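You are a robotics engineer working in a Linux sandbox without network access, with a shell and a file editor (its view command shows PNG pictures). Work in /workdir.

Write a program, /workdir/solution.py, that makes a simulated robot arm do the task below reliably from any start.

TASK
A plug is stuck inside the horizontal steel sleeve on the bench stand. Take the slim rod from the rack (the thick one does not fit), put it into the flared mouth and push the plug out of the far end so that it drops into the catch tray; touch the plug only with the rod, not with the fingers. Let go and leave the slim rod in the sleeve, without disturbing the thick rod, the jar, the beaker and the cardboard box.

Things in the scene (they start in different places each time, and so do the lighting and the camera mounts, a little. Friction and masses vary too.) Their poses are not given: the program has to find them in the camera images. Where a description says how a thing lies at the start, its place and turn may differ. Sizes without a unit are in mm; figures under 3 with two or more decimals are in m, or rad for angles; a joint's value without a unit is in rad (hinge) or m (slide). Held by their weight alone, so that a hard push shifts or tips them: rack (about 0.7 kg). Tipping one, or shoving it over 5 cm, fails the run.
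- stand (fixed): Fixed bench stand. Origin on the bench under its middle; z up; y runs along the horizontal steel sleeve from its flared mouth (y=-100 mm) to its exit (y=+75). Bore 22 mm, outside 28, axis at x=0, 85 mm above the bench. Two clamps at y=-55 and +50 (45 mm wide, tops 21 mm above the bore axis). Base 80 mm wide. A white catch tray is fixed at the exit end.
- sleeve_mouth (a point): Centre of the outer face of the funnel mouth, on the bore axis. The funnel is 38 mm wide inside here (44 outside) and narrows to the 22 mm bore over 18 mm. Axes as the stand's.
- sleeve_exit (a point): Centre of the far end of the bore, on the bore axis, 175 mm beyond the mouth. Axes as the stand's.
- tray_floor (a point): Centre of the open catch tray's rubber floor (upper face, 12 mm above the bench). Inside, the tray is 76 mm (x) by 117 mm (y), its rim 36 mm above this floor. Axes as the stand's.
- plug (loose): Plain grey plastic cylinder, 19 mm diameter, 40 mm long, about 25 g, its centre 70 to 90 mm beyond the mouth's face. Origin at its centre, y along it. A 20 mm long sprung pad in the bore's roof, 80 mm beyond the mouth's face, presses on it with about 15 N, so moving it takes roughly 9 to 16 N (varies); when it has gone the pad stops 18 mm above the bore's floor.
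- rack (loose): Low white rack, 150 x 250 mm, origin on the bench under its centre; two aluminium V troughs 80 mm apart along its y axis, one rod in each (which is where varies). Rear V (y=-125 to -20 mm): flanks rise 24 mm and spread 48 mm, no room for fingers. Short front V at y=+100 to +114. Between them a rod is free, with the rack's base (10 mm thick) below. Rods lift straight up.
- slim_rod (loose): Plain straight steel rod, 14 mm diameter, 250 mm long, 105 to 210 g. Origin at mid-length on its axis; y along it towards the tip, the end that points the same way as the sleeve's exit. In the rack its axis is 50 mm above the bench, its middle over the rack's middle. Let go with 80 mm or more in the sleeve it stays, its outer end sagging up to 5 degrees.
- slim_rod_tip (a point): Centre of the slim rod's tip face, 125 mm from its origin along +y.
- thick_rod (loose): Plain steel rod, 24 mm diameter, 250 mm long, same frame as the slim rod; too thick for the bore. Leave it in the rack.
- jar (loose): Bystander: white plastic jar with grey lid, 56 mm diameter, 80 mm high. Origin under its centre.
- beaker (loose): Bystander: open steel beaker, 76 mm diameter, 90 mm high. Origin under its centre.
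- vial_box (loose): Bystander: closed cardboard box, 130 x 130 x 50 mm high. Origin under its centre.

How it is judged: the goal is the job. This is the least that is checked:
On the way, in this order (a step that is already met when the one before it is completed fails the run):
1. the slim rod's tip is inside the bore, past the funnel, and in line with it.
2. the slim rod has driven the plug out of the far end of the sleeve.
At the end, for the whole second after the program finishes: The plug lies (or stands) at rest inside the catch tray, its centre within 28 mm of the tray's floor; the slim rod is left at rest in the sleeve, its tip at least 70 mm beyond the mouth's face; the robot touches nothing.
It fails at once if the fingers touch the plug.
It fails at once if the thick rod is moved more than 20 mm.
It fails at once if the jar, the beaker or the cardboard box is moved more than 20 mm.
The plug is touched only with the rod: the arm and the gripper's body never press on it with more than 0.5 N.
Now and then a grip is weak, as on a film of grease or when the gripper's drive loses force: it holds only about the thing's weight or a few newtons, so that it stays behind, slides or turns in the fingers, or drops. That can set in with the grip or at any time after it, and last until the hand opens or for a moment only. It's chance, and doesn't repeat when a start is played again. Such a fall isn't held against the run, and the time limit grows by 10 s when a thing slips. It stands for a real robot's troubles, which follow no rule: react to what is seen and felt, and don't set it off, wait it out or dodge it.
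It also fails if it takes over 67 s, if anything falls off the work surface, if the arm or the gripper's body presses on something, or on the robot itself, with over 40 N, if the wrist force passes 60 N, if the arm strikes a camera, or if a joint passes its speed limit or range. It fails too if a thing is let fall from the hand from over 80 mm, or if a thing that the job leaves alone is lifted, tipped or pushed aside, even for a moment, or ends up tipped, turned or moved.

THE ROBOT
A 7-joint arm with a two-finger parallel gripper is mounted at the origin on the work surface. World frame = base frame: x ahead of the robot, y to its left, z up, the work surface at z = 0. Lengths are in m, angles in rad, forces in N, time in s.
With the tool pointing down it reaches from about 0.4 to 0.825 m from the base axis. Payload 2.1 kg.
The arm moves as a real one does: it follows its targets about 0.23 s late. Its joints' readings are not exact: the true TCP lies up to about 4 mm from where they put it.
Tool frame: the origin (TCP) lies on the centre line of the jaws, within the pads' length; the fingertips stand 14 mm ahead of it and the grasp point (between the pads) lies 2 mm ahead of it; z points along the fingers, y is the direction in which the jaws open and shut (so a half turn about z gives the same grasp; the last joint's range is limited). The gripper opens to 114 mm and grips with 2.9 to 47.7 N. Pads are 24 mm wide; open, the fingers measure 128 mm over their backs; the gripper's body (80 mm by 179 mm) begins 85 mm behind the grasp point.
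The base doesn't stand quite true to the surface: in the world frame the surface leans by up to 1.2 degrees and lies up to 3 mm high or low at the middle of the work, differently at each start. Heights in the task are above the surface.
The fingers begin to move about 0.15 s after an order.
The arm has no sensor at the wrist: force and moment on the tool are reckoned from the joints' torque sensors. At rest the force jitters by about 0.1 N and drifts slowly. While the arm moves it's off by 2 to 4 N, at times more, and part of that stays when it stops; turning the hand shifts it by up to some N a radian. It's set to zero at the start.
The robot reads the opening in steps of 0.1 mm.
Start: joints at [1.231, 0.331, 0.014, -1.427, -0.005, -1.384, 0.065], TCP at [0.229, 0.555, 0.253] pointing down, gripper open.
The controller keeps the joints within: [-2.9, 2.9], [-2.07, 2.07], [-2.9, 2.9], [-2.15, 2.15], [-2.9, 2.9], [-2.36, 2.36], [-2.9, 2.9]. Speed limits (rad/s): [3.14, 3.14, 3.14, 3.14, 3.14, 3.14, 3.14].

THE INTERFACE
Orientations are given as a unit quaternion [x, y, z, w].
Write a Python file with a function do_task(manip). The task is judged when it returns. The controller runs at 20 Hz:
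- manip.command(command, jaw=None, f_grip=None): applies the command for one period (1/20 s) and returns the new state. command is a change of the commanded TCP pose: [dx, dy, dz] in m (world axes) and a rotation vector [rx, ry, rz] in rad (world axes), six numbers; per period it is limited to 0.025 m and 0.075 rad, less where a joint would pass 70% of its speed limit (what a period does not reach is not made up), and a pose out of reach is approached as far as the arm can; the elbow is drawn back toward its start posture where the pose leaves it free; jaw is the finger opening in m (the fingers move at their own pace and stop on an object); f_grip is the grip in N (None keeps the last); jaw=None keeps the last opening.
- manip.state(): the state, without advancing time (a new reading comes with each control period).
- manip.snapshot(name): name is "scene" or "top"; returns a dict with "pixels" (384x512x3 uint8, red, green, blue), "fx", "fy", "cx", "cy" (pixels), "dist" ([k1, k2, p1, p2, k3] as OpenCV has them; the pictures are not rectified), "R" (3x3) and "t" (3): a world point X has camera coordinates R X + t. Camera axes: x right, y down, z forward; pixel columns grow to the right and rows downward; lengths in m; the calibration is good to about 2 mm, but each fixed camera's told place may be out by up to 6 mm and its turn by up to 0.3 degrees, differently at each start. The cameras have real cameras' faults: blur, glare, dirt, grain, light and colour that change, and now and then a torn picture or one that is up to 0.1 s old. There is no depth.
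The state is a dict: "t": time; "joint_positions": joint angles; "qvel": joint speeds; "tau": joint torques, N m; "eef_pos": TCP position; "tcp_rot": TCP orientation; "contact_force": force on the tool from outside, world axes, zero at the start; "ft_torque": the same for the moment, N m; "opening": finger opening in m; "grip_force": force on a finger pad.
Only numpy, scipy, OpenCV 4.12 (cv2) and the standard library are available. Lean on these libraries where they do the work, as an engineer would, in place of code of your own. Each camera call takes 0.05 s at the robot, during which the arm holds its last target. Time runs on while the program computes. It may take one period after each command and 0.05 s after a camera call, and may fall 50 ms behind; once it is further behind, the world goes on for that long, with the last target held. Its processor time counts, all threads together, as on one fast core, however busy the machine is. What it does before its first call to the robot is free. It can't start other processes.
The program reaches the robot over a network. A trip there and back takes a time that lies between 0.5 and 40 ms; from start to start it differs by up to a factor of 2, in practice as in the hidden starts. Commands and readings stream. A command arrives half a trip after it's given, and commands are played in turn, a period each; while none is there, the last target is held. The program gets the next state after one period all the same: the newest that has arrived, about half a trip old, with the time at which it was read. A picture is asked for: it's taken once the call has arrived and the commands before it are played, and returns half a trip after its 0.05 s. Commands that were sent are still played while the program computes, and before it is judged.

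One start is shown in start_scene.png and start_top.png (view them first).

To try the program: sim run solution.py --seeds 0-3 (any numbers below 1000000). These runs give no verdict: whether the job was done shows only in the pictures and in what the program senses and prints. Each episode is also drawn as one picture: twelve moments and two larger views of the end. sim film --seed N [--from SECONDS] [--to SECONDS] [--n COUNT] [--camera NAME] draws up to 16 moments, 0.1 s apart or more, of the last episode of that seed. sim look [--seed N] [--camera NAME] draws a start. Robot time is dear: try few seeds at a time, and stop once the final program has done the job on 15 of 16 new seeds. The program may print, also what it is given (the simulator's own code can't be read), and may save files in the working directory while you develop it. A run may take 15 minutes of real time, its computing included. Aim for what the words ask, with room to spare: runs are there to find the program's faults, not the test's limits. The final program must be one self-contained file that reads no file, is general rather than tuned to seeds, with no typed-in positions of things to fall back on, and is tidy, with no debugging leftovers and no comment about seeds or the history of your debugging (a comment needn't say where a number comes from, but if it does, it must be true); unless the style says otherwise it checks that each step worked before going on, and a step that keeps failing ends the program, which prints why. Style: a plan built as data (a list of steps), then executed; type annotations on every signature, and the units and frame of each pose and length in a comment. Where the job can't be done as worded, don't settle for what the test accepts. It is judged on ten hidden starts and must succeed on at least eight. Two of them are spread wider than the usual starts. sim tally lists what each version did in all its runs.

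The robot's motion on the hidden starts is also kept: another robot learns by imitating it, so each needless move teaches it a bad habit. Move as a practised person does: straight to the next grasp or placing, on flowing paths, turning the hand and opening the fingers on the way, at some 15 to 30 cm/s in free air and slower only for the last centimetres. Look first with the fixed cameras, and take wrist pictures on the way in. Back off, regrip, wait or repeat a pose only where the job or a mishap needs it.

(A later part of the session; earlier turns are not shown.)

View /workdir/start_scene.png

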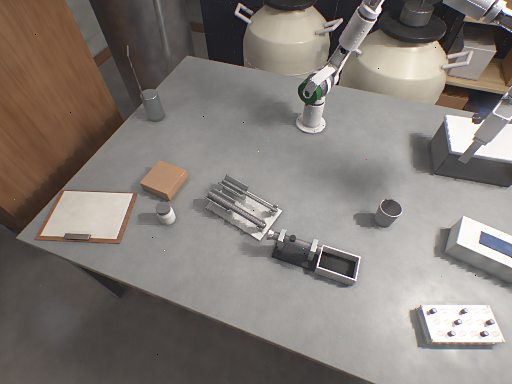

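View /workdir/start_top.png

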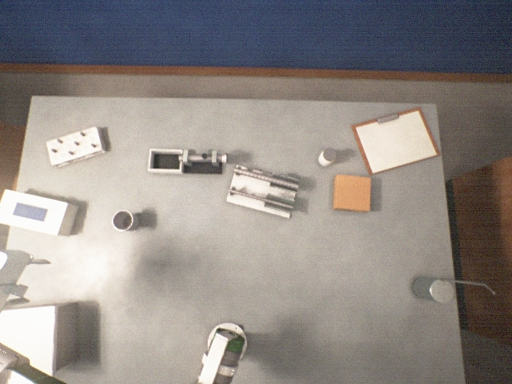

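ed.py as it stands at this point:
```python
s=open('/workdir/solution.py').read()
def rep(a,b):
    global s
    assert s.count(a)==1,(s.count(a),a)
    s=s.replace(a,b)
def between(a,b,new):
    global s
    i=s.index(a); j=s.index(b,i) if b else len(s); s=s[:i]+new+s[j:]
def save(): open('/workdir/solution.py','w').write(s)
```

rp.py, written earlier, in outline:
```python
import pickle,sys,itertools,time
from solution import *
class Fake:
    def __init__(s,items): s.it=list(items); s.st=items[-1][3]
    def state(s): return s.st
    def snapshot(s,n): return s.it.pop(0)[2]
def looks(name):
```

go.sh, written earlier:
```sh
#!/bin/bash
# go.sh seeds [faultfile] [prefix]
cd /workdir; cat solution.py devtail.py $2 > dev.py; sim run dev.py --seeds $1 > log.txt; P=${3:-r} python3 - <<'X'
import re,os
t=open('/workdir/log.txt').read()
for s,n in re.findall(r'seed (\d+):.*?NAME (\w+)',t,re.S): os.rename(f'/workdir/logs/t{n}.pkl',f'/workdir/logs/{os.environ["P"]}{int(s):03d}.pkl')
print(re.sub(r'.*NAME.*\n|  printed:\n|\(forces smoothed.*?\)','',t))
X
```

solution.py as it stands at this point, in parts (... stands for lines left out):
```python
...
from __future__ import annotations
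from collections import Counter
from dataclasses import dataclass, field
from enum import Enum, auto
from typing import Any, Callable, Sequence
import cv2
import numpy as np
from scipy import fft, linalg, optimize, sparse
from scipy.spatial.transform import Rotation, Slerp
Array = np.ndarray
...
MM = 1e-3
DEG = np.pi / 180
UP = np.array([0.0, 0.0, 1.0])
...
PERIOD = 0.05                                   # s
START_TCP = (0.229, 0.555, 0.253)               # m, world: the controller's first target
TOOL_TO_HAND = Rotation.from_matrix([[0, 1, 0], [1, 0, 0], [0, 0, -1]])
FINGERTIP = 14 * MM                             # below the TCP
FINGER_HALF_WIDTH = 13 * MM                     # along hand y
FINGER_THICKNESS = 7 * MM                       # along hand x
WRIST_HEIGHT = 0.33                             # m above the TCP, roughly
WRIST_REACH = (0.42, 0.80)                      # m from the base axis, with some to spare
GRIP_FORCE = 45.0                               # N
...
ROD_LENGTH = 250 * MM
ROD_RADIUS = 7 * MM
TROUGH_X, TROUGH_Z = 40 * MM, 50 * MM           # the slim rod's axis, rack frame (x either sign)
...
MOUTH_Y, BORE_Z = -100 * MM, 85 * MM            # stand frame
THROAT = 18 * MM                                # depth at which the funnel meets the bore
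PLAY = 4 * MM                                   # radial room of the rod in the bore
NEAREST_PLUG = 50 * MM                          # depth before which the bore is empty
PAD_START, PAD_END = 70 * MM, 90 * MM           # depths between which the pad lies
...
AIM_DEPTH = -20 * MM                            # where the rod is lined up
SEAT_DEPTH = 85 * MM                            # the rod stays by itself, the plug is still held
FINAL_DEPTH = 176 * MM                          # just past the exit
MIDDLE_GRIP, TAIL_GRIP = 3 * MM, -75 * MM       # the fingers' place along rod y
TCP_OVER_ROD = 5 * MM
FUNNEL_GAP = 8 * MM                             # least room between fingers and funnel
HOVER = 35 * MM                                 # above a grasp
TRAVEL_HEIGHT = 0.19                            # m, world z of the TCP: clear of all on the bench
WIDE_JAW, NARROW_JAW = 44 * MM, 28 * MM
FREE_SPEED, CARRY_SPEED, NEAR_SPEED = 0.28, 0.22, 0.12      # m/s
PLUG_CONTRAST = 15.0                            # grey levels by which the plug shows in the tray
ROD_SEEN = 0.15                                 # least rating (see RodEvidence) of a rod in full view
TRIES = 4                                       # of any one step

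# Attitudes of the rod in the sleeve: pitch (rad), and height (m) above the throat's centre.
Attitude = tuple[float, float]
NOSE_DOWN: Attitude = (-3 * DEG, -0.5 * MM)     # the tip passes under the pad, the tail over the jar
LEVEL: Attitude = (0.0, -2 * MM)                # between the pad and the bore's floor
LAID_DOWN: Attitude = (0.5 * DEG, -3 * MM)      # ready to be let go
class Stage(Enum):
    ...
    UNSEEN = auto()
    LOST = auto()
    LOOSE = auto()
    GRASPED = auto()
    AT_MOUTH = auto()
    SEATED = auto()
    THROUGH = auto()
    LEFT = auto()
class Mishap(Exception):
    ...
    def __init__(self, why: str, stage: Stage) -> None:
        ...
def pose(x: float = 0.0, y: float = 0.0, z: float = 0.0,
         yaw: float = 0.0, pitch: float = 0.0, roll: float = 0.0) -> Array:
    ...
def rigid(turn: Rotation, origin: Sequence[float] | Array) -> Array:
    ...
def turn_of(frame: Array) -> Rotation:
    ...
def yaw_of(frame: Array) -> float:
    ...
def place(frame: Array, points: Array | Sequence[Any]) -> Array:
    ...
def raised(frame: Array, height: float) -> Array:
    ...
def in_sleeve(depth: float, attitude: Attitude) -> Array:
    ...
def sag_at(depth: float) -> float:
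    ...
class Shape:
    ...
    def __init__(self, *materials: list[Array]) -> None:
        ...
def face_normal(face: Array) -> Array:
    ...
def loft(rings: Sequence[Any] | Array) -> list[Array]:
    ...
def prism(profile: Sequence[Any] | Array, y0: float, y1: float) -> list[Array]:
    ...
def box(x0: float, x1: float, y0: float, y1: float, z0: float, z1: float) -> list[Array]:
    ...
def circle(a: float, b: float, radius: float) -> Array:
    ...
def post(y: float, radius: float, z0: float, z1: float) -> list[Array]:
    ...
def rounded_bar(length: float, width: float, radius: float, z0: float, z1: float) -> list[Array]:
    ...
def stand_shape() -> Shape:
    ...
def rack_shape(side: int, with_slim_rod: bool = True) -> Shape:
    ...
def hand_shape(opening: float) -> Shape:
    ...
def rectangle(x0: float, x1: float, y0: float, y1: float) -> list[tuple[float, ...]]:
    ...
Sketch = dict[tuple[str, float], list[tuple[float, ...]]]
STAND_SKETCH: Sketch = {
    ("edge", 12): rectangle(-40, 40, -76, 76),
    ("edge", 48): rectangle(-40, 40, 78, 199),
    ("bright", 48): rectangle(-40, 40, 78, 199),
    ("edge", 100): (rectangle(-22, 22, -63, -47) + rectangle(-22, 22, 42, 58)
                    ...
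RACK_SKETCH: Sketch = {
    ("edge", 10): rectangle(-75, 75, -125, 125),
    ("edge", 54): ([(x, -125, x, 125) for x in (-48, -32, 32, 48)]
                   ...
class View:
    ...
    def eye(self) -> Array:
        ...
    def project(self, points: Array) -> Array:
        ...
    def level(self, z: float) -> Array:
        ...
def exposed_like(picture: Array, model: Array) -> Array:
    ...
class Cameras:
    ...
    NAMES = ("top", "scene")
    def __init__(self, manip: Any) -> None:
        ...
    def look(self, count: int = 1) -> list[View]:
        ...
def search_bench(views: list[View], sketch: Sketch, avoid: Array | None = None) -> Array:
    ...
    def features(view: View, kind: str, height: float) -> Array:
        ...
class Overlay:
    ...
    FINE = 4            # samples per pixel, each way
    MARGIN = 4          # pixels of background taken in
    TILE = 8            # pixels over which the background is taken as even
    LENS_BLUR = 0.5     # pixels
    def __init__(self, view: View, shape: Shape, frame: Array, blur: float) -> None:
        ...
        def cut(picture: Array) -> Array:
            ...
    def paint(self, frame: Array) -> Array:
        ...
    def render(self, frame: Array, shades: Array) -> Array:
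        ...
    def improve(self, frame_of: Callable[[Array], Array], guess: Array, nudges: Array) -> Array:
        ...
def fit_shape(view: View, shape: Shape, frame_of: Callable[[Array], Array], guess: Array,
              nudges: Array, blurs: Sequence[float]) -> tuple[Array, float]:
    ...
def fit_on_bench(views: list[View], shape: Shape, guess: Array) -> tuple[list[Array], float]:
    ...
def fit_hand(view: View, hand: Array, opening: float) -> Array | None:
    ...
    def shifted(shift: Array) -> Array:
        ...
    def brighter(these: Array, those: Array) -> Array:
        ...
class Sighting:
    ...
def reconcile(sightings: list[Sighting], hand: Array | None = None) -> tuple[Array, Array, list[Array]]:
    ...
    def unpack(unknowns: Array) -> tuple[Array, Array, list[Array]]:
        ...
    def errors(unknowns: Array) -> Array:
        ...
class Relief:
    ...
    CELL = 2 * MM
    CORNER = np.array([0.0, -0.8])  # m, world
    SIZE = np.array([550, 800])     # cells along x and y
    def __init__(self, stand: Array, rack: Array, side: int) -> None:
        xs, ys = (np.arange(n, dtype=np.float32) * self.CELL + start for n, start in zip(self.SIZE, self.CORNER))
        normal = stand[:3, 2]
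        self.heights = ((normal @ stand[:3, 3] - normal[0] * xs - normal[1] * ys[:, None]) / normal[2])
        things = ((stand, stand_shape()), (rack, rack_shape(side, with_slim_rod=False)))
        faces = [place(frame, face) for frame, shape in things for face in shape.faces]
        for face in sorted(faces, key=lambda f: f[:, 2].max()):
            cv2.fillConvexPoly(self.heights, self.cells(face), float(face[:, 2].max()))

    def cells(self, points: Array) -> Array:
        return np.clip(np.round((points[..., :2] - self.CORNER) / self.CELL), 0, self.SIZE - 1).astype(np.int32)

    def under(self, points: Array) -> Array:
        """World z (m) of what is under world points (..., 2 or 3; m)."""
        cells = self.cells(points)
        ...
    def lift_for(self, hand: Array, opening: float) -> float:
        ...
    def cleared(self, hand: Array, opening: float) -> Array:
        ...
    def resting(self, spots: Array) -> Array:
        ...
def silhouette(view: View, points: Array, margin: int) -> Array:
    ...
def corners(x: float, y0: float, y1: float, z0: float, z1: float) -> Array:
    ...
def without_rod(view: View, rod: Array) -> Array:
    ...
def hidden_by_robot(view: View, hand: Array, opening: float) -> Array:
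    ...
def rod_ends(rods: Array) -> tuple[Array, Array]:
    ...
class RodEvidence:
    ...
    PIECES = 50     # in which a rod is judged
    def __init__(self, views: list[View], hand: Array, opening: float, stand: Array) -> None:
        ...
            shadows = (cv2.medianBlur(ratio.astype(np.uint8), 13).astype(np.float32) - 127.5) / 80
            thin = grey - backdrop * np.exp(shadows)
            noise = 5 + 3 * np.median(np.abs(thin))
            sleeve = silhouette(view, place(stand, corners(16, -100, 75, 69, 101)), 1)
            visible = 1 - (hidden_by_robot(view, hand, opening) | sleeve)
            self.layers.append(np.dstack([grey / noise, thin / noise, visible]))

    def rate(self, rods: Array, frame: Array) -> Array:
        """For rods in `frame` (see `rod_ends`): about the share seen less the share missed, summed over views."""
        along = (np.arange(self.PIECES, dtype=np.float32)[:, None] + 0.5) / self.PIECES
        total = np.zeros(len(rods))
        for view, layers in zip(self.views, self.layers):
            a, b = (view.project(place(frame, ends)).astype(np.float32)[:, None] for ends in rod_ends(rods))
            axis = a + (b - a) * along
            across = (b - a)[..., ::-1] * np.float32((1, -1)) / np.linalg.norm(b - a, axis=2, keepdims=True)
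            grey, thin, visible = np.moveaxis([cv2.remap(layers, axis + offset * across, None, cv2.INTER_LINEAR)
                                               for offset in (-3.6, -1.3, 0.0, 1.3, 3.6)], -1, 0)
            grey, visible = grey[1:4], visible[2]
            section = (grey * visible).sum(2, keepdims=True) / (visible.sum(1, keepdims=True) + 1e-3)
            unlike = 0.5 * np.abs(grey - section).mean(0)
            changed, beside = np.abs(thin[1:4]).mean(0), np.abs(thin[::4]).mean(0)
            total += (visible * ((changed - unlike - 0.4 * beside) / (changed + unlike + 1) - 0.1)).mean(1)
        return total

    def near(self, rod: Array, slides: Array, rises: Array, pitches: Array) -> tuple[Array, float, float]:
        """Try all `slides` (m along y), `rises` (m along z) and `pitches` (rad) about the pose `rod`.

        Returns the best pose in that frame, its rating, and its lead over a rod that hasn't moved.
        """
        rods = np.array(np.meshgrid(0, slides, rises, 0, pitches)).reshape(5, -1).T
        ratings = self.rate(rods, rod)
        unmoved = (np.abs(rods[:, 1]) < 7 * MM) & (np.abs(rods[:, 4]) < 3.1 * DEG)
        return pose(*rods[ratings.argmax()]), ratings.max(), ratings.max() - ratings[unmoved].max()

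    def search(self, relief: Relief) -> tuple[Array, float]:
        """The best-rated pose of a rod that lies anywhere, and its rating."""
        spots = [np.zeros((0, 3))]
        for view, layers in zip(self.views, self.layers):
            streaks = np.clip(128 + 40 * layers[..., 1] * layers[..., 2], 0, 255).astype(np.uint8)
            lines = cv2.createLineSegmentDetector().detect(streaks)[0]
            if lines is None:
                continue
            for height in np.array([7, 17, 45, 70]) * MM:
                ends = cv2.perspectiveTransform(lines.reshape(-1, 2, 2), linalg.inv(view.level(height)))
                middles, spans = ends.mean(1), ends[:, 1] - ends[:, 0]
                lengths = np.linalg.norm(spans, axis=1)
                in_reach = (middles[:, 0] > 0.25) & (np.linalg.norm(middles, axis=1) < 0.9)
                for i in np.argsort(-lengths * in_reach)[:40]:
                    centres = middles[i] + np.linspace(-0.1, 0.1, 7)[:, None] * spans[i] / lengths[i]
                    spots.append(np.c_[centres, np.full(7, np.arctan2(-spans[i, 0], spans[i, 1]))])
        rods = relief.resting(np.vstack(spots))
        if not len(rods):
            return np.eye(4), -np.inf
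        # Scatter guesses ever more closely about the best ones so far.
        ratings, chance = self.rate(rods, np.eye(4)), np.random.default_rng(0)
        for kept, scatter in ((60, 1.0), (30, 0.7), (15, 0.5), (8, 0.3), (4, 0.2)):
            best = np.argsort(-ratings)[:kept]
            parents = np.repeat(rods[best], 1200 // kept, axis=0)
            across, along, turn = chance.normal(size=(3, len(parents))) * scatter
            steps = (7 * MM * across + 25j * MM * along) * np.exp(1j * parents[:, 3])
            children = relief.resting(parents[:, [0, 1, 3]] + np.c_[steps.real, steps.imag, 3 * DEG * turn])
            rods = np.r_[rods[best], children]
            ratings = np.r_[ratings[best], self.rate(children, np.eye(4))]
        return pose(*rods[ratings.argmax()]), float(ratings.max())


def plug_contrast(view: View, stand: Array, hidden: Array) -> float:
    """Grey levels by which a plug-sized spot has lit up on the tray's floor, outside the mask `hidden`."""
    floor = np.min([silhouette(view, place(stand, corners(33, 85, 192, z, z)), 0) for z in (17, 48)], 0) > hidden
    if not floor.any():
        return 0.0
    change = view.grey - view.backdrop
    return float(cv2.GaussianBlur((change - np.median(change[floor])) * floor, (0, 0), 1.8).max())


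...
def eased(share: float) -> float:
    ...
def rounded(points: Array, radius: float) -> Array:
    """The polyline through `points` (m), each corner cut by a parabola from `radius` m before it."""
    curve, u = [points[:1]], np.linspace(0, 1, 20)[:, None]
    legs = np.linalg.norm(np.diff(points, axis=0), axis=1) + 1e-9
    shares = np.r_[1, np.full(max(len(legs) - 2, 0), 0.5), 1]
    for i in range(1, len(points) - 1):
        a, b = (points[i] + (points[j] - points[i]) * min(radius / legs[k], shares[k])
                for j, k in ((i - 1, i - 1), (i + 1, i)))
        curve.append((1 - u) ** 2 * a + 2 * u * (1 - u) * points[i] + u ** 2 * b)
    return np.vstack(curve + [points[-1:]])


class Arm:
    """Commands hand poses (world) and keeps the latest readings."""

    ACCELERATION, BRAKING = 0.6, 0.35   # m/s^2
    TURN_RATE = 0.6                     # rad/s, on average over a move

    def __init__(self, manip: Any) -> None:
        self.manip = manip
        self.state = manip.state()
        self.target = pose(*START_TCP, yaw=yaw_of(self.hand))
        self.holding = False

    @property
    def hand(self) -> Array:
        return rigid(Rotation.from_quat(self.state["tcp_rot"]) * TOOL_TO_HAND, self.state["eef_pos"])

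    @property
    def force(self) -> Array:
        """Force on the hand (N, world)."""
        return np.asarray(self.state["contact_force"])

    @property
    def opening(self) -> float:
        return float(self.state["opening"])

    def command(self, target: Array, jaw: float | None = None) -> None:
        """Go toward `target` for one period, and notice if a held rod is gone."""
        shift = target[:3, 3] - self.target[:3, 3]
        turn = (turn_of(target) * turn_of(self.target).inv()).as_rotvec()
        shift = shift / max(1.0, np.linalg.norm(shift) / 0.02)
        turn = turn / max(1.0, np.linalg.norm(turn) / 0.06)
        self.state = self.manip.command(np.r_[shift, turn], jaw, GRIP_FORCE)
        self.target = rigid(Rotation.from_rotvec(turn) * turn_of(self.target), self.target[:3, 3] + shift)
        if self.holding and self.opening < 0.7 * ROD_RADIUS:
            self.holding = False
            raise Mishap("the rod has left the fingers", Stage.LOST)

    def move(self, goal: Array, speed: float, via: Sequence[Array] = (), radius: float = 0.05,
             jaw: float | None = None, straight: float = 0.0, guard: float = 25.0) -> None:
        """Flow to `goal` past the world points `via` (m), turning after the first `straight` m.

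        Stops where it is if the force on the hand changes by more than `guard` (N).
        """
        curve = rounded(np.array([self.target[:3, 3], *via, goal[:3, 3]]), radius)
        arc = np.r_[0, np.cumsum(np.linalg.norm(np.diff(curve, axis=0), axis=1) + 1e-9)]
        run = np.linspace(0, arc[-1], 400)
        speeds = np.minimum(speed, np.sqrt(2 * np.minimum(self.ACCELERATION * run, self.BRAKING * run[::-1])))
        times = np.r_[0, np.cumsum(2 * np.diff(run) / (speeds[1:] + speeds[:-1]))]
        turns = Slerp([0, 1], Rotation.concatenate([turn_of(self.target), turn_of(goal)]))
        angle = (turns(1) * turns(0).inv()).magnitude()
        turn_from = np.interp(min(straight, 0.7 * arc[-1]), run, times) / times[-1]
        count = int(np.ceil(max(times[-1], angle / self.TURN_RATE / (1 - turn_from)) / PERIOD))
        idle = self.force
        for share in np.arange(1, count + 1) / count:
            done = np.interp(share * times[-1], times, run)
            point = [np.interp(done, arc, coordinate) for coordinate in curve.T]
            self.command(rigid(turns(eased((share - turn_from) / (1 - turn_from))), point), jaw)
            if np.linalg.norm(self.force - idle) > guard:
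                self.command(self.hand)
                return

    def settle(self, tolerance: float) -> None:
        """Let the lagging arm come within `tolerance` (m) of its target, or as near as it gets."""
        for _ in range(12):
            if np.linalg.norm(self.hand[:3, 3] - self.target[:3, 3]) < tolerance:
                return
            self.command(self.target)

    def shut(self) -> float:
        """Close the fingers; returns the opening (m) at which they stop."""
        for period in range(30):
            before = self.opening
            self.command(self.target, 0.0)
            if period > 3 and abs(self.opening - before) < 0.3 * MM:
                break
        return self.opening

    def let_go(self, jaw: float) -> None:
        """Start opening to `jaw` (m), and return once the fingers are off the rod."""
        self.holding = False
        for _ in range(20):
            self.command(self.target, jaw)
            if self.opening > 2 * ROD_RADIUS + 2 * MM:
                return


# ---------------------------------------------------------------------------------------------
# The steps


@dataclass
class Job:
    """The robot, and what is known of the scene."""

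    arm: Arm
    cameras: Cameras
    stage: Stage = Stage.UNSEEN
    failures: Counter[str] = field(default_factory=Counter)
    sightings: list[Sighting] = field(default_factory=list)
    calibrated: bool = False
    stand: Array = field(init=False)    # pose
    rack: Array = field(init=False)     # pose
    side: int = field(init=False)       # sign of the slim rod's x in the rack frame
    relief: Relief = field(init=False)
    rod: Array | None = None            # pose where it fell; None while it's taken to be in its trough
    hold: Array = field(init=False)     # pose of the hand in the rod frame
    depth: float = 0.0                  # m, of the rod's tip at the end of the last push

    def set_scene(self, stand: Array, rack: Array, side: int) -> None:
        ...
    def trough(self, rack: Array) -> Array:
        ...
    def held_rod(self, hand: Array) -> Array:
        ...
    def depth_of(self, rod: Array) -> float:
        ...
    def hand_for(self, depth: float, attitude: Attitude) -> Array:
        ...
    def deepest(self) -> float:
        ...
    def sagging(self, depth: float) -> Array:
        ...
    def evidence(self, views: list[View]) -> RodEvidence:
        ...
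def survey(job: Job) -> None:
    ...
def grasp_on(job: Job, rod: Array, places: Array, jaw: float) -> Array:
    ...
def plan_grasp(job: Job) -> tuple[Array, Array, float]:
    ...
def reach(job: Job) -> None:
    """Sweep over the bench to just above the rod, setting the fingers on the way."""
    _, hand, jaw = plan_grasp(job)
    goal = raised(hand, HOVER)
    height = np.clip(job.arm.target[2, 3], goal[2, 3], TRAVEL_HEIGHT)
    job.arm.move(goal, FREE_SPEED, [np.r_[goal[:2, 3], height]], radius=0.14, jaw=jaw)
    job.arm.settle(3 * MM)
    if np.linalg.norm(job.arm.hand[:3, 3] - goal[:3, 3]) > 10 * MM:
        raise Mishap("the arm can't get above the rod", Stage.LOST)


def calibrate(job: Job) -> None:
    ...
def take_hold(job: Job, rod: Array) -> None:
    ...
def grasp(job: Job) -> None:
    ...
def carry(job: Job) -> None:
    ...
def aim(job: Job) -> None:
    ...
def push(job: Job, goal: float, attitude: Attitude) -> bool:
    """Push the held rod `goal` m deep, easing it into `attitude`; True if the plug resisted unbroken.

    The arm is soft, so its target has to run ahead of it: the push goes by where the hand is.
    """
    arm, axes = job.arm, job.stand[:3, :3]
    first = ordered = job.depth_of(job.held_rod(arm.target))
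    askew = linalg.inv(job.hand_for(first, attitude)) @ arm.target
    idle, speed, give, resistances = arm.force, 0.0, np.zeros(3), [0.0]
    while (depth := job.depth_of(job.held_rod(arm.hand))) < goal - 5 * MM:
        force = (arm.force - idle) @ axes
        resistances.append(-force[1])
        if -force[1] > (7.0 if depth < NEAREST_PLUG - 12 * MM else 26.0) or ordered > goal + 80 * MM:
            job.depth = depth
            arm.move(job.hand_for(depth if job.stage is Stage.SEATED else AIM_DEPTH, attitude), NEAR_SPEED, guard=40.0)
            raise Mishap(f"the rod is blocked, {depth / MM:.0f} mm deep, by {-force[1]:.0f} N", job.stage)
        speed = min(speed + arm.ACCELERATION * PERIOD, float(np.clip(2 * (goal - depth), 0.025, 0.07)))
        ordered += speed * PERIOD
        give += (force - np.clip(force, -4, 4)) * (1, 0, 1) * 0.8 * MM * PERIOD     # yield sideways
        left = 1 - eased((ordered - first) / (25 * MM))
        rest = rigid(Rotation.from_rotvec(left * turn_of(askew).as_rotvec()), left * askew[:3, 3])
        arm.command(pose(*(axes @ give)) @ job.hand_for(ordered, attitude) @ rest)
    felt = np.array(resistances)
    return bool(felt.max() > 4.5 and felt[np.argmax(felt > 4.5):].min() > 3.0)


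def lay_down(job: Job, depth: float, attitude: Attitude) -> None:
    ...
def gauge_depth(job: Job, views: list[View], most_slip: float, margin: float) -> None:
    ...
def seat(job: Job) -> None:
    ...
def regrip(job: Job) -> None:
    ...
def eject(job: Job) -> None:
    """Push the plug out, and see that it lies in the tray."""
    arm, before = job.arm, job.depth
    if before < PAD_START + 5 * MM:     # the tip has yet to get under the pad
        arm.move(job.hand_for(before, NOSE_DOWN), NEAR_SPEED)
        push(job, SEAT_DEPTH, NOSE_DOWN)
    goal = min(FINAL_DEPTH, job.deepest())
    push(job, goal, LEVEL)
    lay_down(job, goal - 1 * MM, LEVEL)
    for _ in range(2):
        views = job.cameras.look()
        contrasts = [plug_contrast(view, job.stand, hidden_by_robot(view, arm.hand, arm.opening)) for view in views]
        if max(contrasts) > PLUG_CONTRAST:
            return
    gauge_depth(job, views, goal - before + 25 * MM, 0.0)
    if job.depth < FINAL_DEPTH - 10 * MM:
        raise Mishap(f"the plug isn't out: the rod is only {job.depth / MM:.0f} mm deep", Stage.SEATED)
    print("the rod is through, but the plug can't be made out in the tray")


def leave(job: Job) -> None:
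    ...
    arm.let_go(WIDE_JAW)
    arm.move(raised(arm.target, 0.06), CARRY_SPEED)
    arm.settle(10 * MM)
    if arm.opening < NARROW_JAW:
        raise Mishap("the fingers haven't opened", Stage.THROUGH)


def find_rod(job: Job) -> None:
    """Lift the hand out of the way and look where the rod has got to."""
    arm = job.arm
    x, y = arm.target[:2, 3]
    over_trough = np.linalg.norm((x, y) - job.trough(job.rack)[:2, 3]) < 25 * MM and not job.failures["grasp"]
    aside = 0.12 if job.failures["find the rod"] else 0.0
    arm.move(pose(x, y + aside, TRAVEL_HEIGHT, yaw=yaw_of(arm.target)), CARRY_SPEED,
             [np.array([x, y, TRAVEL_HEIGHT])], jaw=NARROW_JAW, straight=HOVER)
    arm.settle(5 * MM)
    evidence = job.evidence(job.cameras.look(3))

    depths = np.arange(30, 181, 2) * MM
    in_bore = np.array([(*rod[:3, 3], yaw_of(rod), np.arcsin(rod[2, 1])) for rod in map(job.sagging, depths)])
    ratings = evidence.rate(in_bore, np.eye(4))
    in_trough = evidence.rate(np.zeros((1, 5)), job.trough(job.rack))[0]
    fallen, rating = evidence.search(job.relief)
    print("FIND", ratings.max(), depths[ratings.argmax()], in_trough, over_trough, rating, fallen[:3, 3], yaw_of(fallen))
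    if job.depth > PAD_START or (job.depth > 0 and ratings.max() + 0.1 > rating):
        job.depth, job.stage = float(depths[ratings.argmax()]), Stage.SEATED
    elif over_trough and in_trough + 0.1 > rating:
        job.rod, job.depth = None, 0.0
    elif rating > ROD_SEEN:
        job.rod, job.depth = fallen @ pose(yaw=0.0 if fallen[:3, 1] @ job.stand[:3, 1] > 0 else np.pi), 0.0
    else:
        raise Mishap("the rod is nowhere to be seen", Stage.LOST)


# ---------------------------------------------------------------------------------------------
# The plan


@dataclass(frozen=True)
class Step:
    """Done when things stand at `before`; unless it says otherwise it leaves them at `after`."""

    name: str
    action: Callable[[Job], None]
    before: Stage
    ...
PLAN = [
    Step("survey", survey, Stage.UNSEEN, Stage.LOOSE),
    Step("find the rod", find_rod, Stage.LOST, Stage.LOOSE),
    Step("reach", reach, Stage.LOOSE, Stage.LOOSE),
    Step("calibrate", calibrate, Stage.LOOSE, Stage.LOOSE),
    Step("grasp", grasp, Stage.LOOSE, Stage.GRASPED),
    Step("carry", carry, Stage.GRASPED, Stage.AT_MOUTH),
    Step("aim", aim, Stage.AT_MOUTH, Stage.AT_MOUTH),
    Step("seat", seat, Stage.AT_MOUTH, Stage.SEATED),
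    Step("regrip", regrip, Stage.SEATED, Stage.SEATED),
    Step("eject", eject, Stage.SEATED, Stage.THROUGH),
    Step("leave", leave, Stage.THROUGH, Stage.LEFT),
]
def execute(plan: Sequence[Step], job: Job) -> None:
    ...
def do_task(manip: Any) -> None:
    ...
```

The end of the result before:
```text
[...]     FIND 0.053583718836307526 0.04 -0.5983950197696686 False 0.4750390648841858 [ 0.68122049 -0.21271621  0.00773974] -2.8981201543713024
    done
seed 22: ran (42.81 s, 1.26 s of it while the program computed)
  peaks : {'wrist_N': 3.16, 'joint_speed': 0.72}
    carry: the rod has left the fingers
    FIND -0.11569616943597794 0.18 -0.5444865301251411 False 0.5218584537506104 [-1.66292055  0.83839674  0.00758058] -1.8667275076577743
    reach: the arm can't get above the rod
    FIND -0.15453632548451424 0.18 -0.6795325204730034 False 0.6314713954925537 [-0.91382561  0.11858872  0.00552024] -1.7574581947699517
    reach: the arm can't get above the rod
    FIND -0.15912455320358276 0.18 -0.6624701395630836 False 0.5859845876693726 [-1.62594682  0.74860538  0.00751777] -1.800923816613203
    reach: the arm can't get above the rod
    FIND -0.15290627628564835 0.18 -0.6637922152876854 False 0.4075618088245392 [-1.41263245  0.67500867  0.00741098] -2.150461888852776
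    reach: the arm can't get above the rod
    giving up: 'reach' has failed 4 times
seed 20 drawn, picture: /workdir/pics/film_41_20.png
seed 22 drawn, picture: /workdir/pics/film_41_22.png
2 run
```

```bash
cd /workdir; export OMP_NUM_THREADS=1 OPENBLAS_NUM_THREADS=1; python3 - <<'E'
from ed import *
between("    def rate(","    def near(",'''    def rate(self, rods: Array, frame: Array) -> Array:
        """For rods in `frame` (see `rod_ends`): about the share seen less the share missed (views x n)."""
        along = (np.arange(self.PIECES, dtype=np.float32)[:, None] + 0.5) / self.PIECES
        ratings = []
        for view, layers in zip(self.views, self.layers):
            a, b = (view.project(place(frame, ends)).astype(np.float32)[:, None] for ends in rod_ends(rods))
            axis = a + (b - a) * along
            across = (b - a)[..., ::-1] * np.float32((1, -1)) / np.linalg.norm(b - a, axis=2, keepdims=True)
            grey, thin, visible = np.moveaxis([cv2.remap(layers, axis + offset * across, None, cv2.INTER_LINEAR)
                                               for offset in (-3.6, -1.3, 0.0, 1.3, 3.6)], -1, 0)
            grey, visible = grey[1:4], visible[2]
            section = (grey * visible).sum(2, keepdims=True) / (visible.sum(1, keepdims=True) + 1e-3)
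            unlike = 0.5 * np.abs(grey - section).mean(0)
            changed, beside = np.abs(thin[1:4]).mean(0), np.abs(thin[::4]).mean(0)
            ratings.append((visible * ((changed - unlike - 0.4 * beside) / (changed + unlike + 1) - 0.1)).mean(1))
        return np.array(ratings)

''')
rep("ratings = self.rate(rods, rod)","ratings = self.rate(rods, rod).sum(0)")
rep("ratings = evidence.rate(in_bore, np.eye(4))","ratings = evidence.rate(in_bore, np.eye(4)).sum(0)")
between("    def search(","def plug_contrast",'''    def search(self, relief: Relief, lost_at: Array) -> tuple[Array, float]:
        """The best-rated pose of a rod that fell from world (x, y) `lost_at` (m), and its rating."""
        def plausible(places: Array) -> Array:
            reach = np.linalg.norm(places, axis=1)
            return (np.linalg.norm(places - lost_at, axis=1) < 0.3) & (reach > 0.33) & (reach < 0.87)

        def rate_both(rods: Array) -> Array:    # a streak in one view alone counts for less
            ratings = self.rate(rods, np.eye(4))
            return np.where(plausible(rods[:, :2]), 0.7 * ratings.sum(0) + 0.6 * ratings.min(0), -1)

        # Start from the longest streaks, taken to lie on the bench, the rack's base or its troughs.
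        spots = [np.r_[lost_at, 0.0]]
        for view, layers in zip(self.views, self.layers):
            streaks = np.clip(128 + 40 * layers[..., 1] * layers[..., 2], 0, 255).astype(np.uint8)
            lines = cv2.createLineSegmentDetector().detect(streaks)[0]
            for height in () if lines is None else np.array([7, 17, 45, 70]) * MM:
                ends = cv2.perspectiveTransform(lines.reshape(-1, 2, 2), linalg.inv(view.level(height)))
                ends = ends[plausible(ends.mean(1))]
                for a, b in sorted(ends, key=lambda line: -np.linalg.norm(line[1] - line[0]))[:30]:
                    heading = (b - a) / np.linalg.norm(b - a)
                    spots += [np.r_[(a + b) / 2 + slide * heading, np.arctan2(-heading[0], heading[1])]
                              for slide in np.linspace(-0.1, 0.1, 7)]
        rods = relief.resting(np.array(spots))
        ratings, chance = rate_both(rods), np.random.default_rng(0)
        # Scatter guesses ever more closely about the best ones so far.
        for kept, scatter in ((100, 1.0), (50, 0.8), (25, 0.5), (10, 0.3), (4, 0.2)):
            best = np.argsort(-ratings)[:kept]
            parents = np.repeat(rods[best], 1500 // kept, axis=0)
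            across, along, turn = chance.normal(size=(3, len(parents))) * scatter
            steps = (7 * MM * across + 25j * MM * along) * np.exp(1j * parents[:, 3])
            children = relief.resting(parents[:, [0, 1, 3]] + np.c_[steps.real, steps.imag, 3 * DEG * turn])
            rods, ratings = np.r_[rods[best], children], np.r_[ratings[best], rate_both(children)]
        return pose(*rods[ratings.argmax()]), float(ratings.max())


''')
between("def plug_contrast","# -----",'''def plug_in_tray(view: View, stand: Array) -> bool:
    """Whether a plug-sized spot has lit up on the tray's dark floor."""
    floor = np.all([silhouette(view, place(stand, corners(33, 85, 192, z, z)), 0) for z in (17, 48)], 0)
    change = view.grey - view.backdrop
    return bool(cv2.GaussianBlur((change - np.median(change[floor])) * floor, (0, 0), 1.8).max() > PLUG_CONTRAST)


''')
rep("PLUG_CONTRAST = 15.0","PLUG_CONTRAST = 20.0")
between("        contrasts = [plug_c","            return\n","""        if plug_in_tray(views[Cameras.NAMES.index("scene")], job.stand):    # the arm hides it from above
""")
save()
E
cat > t6.py <<'E'
from rp import *
from multiprocessing import Pool
def one(a):
  n,k=a
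  L=[l for l in looks(n) if l[0]=='find_rod']; tag,V,arm,j=L[k]
  ev=RodEvidence(V,arm.hand,arm.opening,j['stand']); rel=Relief(j['stand'],j['rack'],j['side']); t=time.time()
  T,r=ev.search(rel,L[0][2].hand[:2,3]); t=time.time()-t; tr=j['rack']@pose(j['side']*TROUGH_X,0,TROUGH_Z)
  sh,rt,lead=ev.near(tr,np.arange(-60,61,3)*MM,np.zeros(1),np.zeros(1))
  print(n,'%.2fs'%t,T[:3,3]*1e3,'%.0f %.0f'%(yaw_of(T)/DEG,T[2,1]/DEG),'%.2f'%r,ev.rate(np.zeros((1,5)),T).ravel()*100,'trough %.2f %.0f'%(rt,sh[1,3]*1e3))
  return evimg(ev,np.r_[L[0][2].hand[:2,3],.03],[(T,(0,255,0))])
with Pool(4) as p: R=p.map(one,[(n.split(':')[0],int((n+':0').split(':')[1])) for n in sys.argv[1:]])
cv2.imwrite('z.png',np.vstack(R))
E
python3 t6.py a015 b016 b017 c020 c022
```

View /workdir/z.png

```text
a015 0.30s [541.1 -71.6  62.2] 2 -2 0.43 [18.9 26.5] trough 0.55 0
c020 0.55s [ 681.6 -213.     7.7] 14 0 0.40 [10.7 37.6] trough -0.57 -6
b016 0.49s [ 542.7 -106.9   56.1] -14 -18 0.18 [ 2.1 21.1] trough -0.04 0
b017 0.37s [ 530.7 -121.1   17.3] -15 0 0.43 [23.7 20. ] trough -0.39 60
c022 0.37s [620.7 -92.9  11.4] -12 3 0.28 [ 7.4 25.8] trough -0.50 12
```

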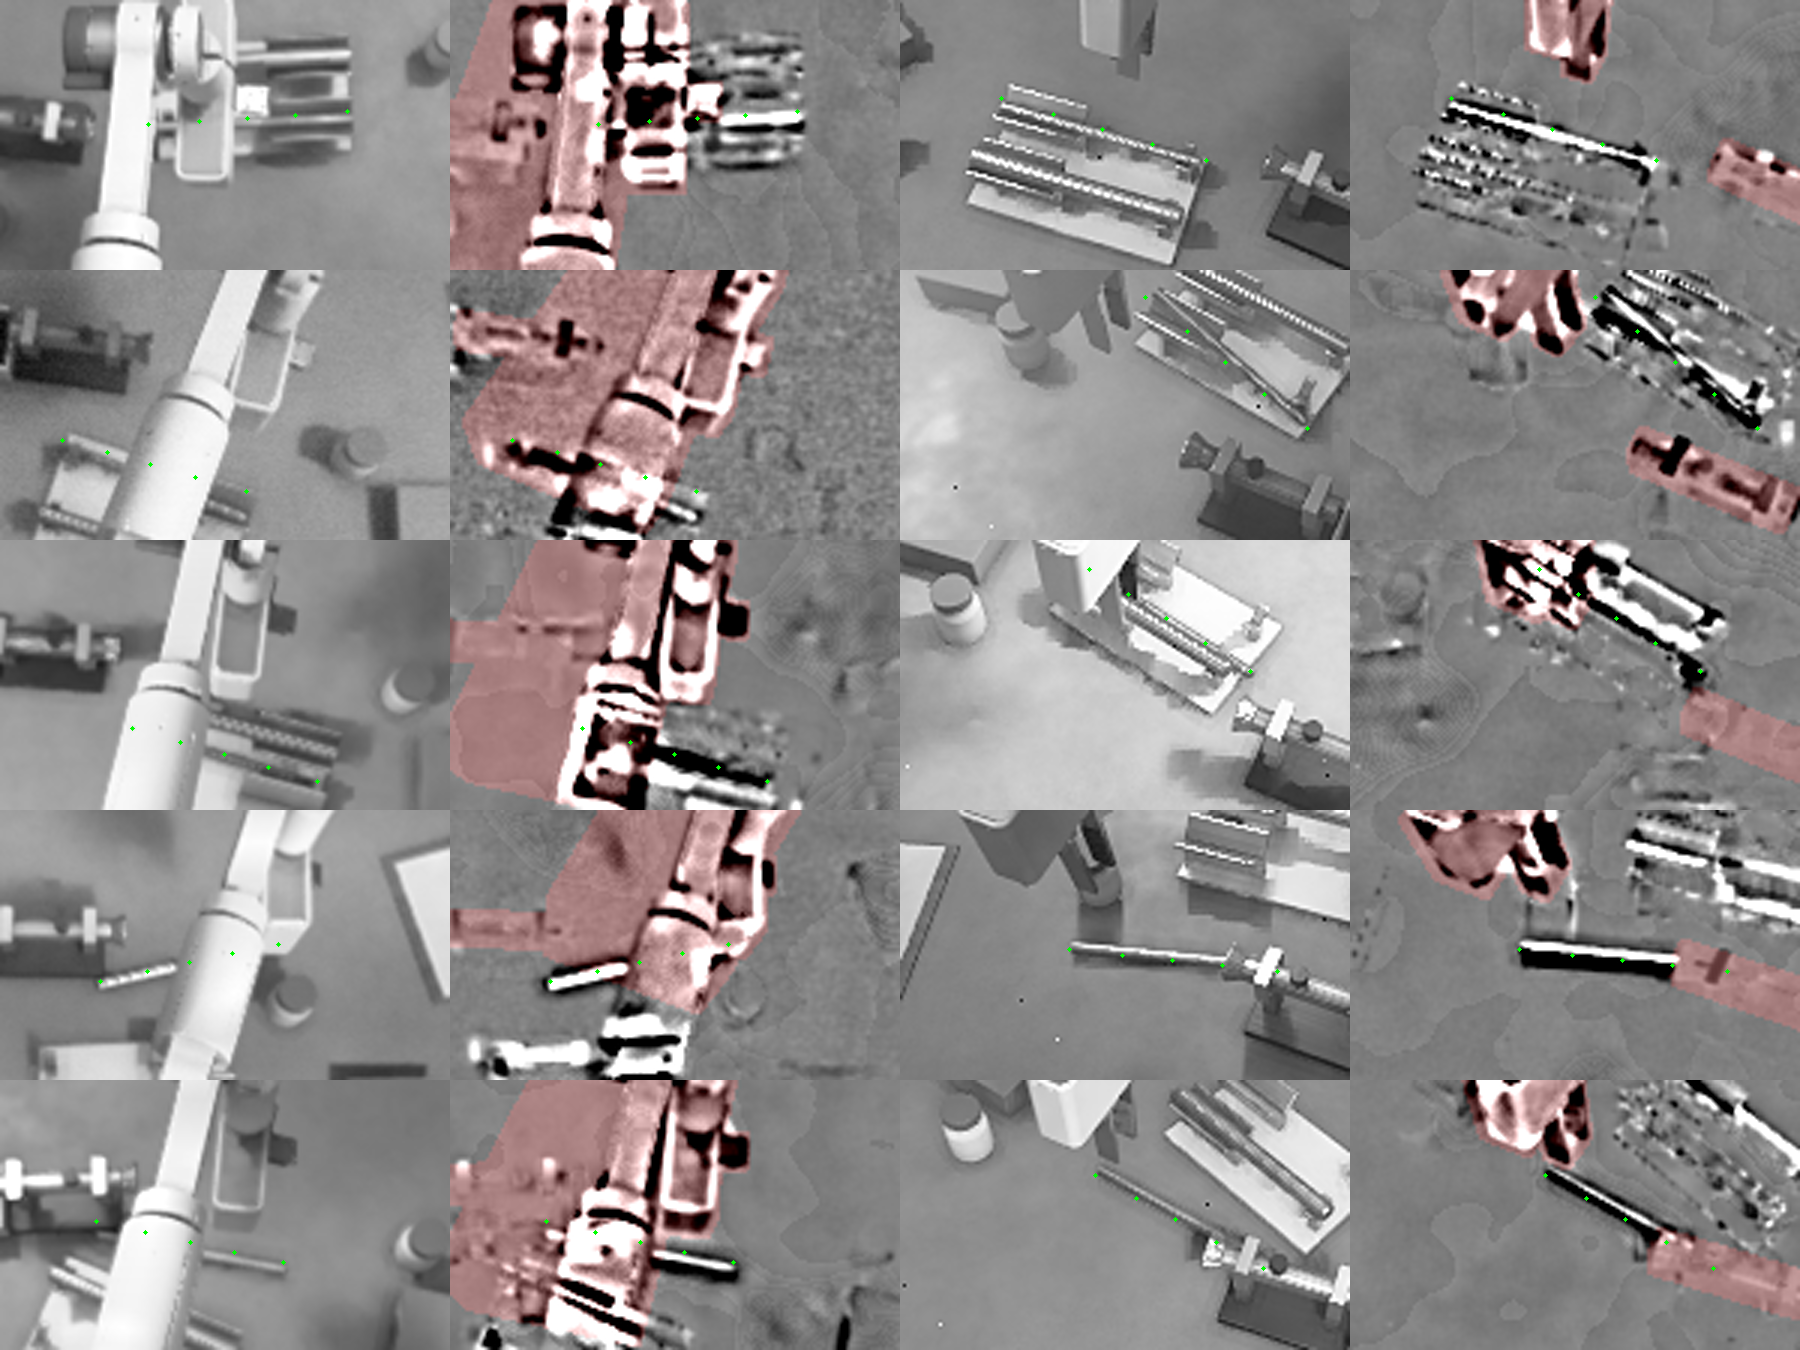

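```bash
cd /workdir; export OMP_NUM_THREADS=1 OPENBLAS_NUM_THREADS=1; python3 - <<'E'
from ed import *
between("        faces = [place(frame, face) for frame, shape in things","    def cells(",'''        strips = []
        for frame, shape in things:
            for face in (place(frame, f) for f, up in zip(shape.faces, shape.normals[:, 2]) if up > 0.1):
                count = int(np.ceil(abs(face[1, 2] - face[0, 2]) / (3 * MM)))   # slopes go in steps
                if count <= 1:
                    strips.append(face)
                    continue
                near, far = np.linspace(face[0], face[1], count + 1), np.linspace(face[3], face[2], count + 1)
                strips += list(np.stack([near[:-1], near[1:], far[1:], far[:-1]], axis=1))
        for strip in sorted(strips, key=lambda s: s[:, 2].max()):
            cv2.fillConvexPoly(self.heights, self.cells(strip), float(strip[:, 2].max()))

''')
between("def find_rod(","# -----",'''def find_rod(job: Job) -> None:
    """Lift the hand out of the way and look where the rod has got to."""
    arm, trough = job.arm, job.trough(job.rack)
    above = np.r_[arm.target[:2, 3], TRAVEL_HEIGHT]
    if arm.target[2, 3] < TRAVEL_HEIGHT - 10 * MM:
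        job.lost_at = above[:2]
    in_bore = job.depth > PAD_START
    stayed = np.linalg.norm(job.lost_at - trough[:2, 3]) < 25 * MM and job.failures.total() == 1
    swing = 0.0 if in_bore or stayed else 25 * DEG     # about the base, to clear the top camera's view
    goal = pose(*place(pose(yaw=swing), np.r_[job.lost_at, TRAVEL_HEIGHT]), yaw=yaw_of(job.stand))
    arm.move(goal, CARRY_SPEED, [above], jaw=NARROW_JAW, straight=HOVER)
    arm.settle(5 * MM)
    evidence = job.evidence(job.cameras.look(3))

    depths = np.arange(30, 181, 2) * MM
    sagging = [(*rod[:3, 3], yaw_of(rod), np.arcsin(rod[2, 1])) for rod in map(job.sagging, depths)]
    bore_ratings = evidence.rate(np.array(sagging), np.eye(4)).sum(0)
    slide, trough_rating, lead = evidence.near(trough, np.arange(-60, 61, 3) * MM, np.zeros(1), np.zeros(1))
    fallen, rating = (trough, 0.0) if in_bore else evidence.search(job.relief, job.lost_at)
    print("FIND", bore_ratings.max(), depths[bore_ratings.argmax()], trough_rating, rating, fallen[:3, 3], yaw_of(fallen))
    if in_bore or (job.depth > 0 and bore_ratings.max() > max(rating - 0.1, ROD_SEEN)):
        job.depth, job.stage = float(depths[bore_ratings.argmax()]), Stage.SEATED
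        return
    job.depth = 0.0
    if trough_rating > max(rating - 0.1, ROD_SEEN):
        job.rod = trough @ slide if lead > 0.02 else None
    elif rating > ROD_SEEN and not stayed:
        job.rod = fallen @ pose(yaw=0.0 if fallen[:3, 1] @ job.stand[:3, 1] > 0 else np.pi)
    else:
        raise Mishap("the rod isn't to be seen from here", Stage.LOST)


''')
rep("""    depth: float = 0.0                  # m, of the rod's tip at the end of the last push
""","""    depth: float = 0.0                  # m, of the rod's tip at the end of the last push
    lost_at: Array = field(init=False)  # m, world (x, y) of the hand when it last missed the rod
""")
rep("""            job.depth = depth
""","")
rep("""        force = (arm.force - idle) @ axes
""","""        job.depth, force = depth, (arm.force - idle) @ axes
""")
rep("""        raise Mishap("the arm can't get above the rod\"""","""        job.arm.target = job.arm.hand   # the controller stops its own target at the edge of reach
        raise Mishap("the arm can't get above the rod\"""")
save()
E
python3 t6.py a015 b016
mk(){ (cat f_drop.py; echo "_TAG='$1';_AT=$2") > f.py; }
mk carry 1; ./go.sh 15 f.py a; mk carry 12;  ./go.sh 16 f.py b; mk carry 22;  ./go.sh 22 f.py c; mk carry 17;  ./go.sh 0 f.py c
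cat > f_weak.py <<'E'
def _FAULT(p,tag,c,jaw,f):
    # weakest grip from the start of a step until the hand next opens
    if tag==_TAG and not p.fs.get('over'): p.fs['on']=True
    if p.fs.get('on') and jaw: p.fs['on']=False; p.fs['over']=True
    return c,jaw,(2.9 if p.fs.get('on') else f)
E
mkw(){ (cat f_weak.py; echo "_TAG='$1'") > f.py; }
mkw seat; ./go.sh 18,23 f.py d; mkw eject; ./go.sh 21 f.py e
```

```text
a015 0.45s [544.2 -74.9  54.2] -179 0 0.53 [19.8 39.3] trough 0.55 0
b016 0.49s [ 542.9 -106.9   54. ] -14 -17 0.18 [ 2.  22.5] trough -0.04 0
seed 15: ran (21.87 s, 0.99 s of it while the program computed)
  peaks : {'wrist_N': 6.88, 'joint_speed': 0.27}
    carry: the rod has left the fingers
    FIND -0.10790083 0.18 0.7336124 0.6935391426086426 [ 0.53707844 -0.07791749  0.04570892] 0.020065219562050478
    done
seed 15 drawn, picture: /workdir/pics/film_42_15.png
1 run

seed 16: ran (23.8 s, 1.32 s of it while the program computed)
  peaks : {'wrist_N': 21.81, 'joint_speed': 0.24}
    carry: the rod has left the fingers
    FIND -0.056622922 0.178 0.6241287 0.5948390960693359 [ 0.51906584 -0.11864592  0.04856802] 2.9306505916694063
    done
seed 16 drawn, picture: /workdir/pics/film_43_16.png
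1 run

seed 22: ran (23.82 s, 0.9 s of it while the program computed)
  peaks : {'wrist_N': 9.92, 'joint_speed': 0.4}
    carry: the rod has left the fingers
    FIND -0.15408611 0.18 -0.35632774 0.36808741092681885 [ 0.60026106 -0.1001235   0.00442249] 2.9506929439105187
    the rod has slid 12 mm and turned -2 degrees in the fingers
    done
seed 22 drawn, picture: /workdir/pics/film_44_22.png
1 run

seed 0: ran (22.87 s, 1.36 s of it while the program computed)
  peaks : {'wrist_N': 6.88, 'joint_speed': 0.33}
    carry: the rod has left the fingers
    FIND -0.027432114 0.18 -0.042072237 0.5502983927726746 [ 0.50958834 -0.04249237  0.04670814] 0.3070436454594335
    done
seed 0 drawn, picture: /workdir/pics/film_45_0.png
1 run

seed 18: ran (17.87 s, 0.95 s of it while the program computed)
  peaks : {'wrist_N': 7.52, 'joint_speed': 0.34}
    the rod has slid back 22 mm in the fingers
    eject: the plug isn't out: the rod is only 154 mm deep
    done
seed 23: ran (28.6 s, 0.92 s of it while the program computed)
  peaks : {'wrist_N': 9.04, 'joint_speed': 0.44}
    the rod has slid back 18 mm in the fingers
    regrip: the fingers closed on nothing
    FIND -0.0568802 0.178 -0.73339546 0.777165949344635 [ 0.61688677 -0.17191225  0.00546385] -0.17447860341620888
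    the rod has slid -4 mm and turned 6 degrees in the fingers
    done
seed 18 drawn, picture: /workdir/pics/film_47_18.png
seed 23 drawn, picture: /workdir/pics/film_47_23.png
2 run

seed 21: ran (36.58 s, 1.84 s of it while the program computed)
  peaks : {'wrist_N': 11.02, 'joint_speed': 0.22}
    the rod has slid back 42 mm in the fingers
    regrip: the fingers closed on nothing
    FIND 0.30267572 0.068 -0.88369274 0.593830943107605 [ 0.54159462 -0.07811867  0.08116372] 2.861763167621984
    grasp: the fingers closed on nothing
    FIND 0.29951406 0.068 -0.87564707 0.5867100358009338 [ 0.54128457 -0.07880053  0.08116372] -0.2780797154295471
    grasp: the fingers closed on nothing
    FIND 0.30025688 0.068 -0.8808247 0.5780749320983887 [ 0.54094344 -0.07911805  0.08122199] -0.2786245460026161
    grasp: the fingers closed on nothing
    FIND 0.30081844 0.068 -0.88766474 0.5816745758056641 [ 0.54104956 -0.07875983  0.08122199] 2.8632333700249477
    grasp: the fingers closed on nothing
    giving up: 'grasp' has failed 4 times
seed 21 drawn, picture: /workdir/pics/film_48_21.png
1 run
```

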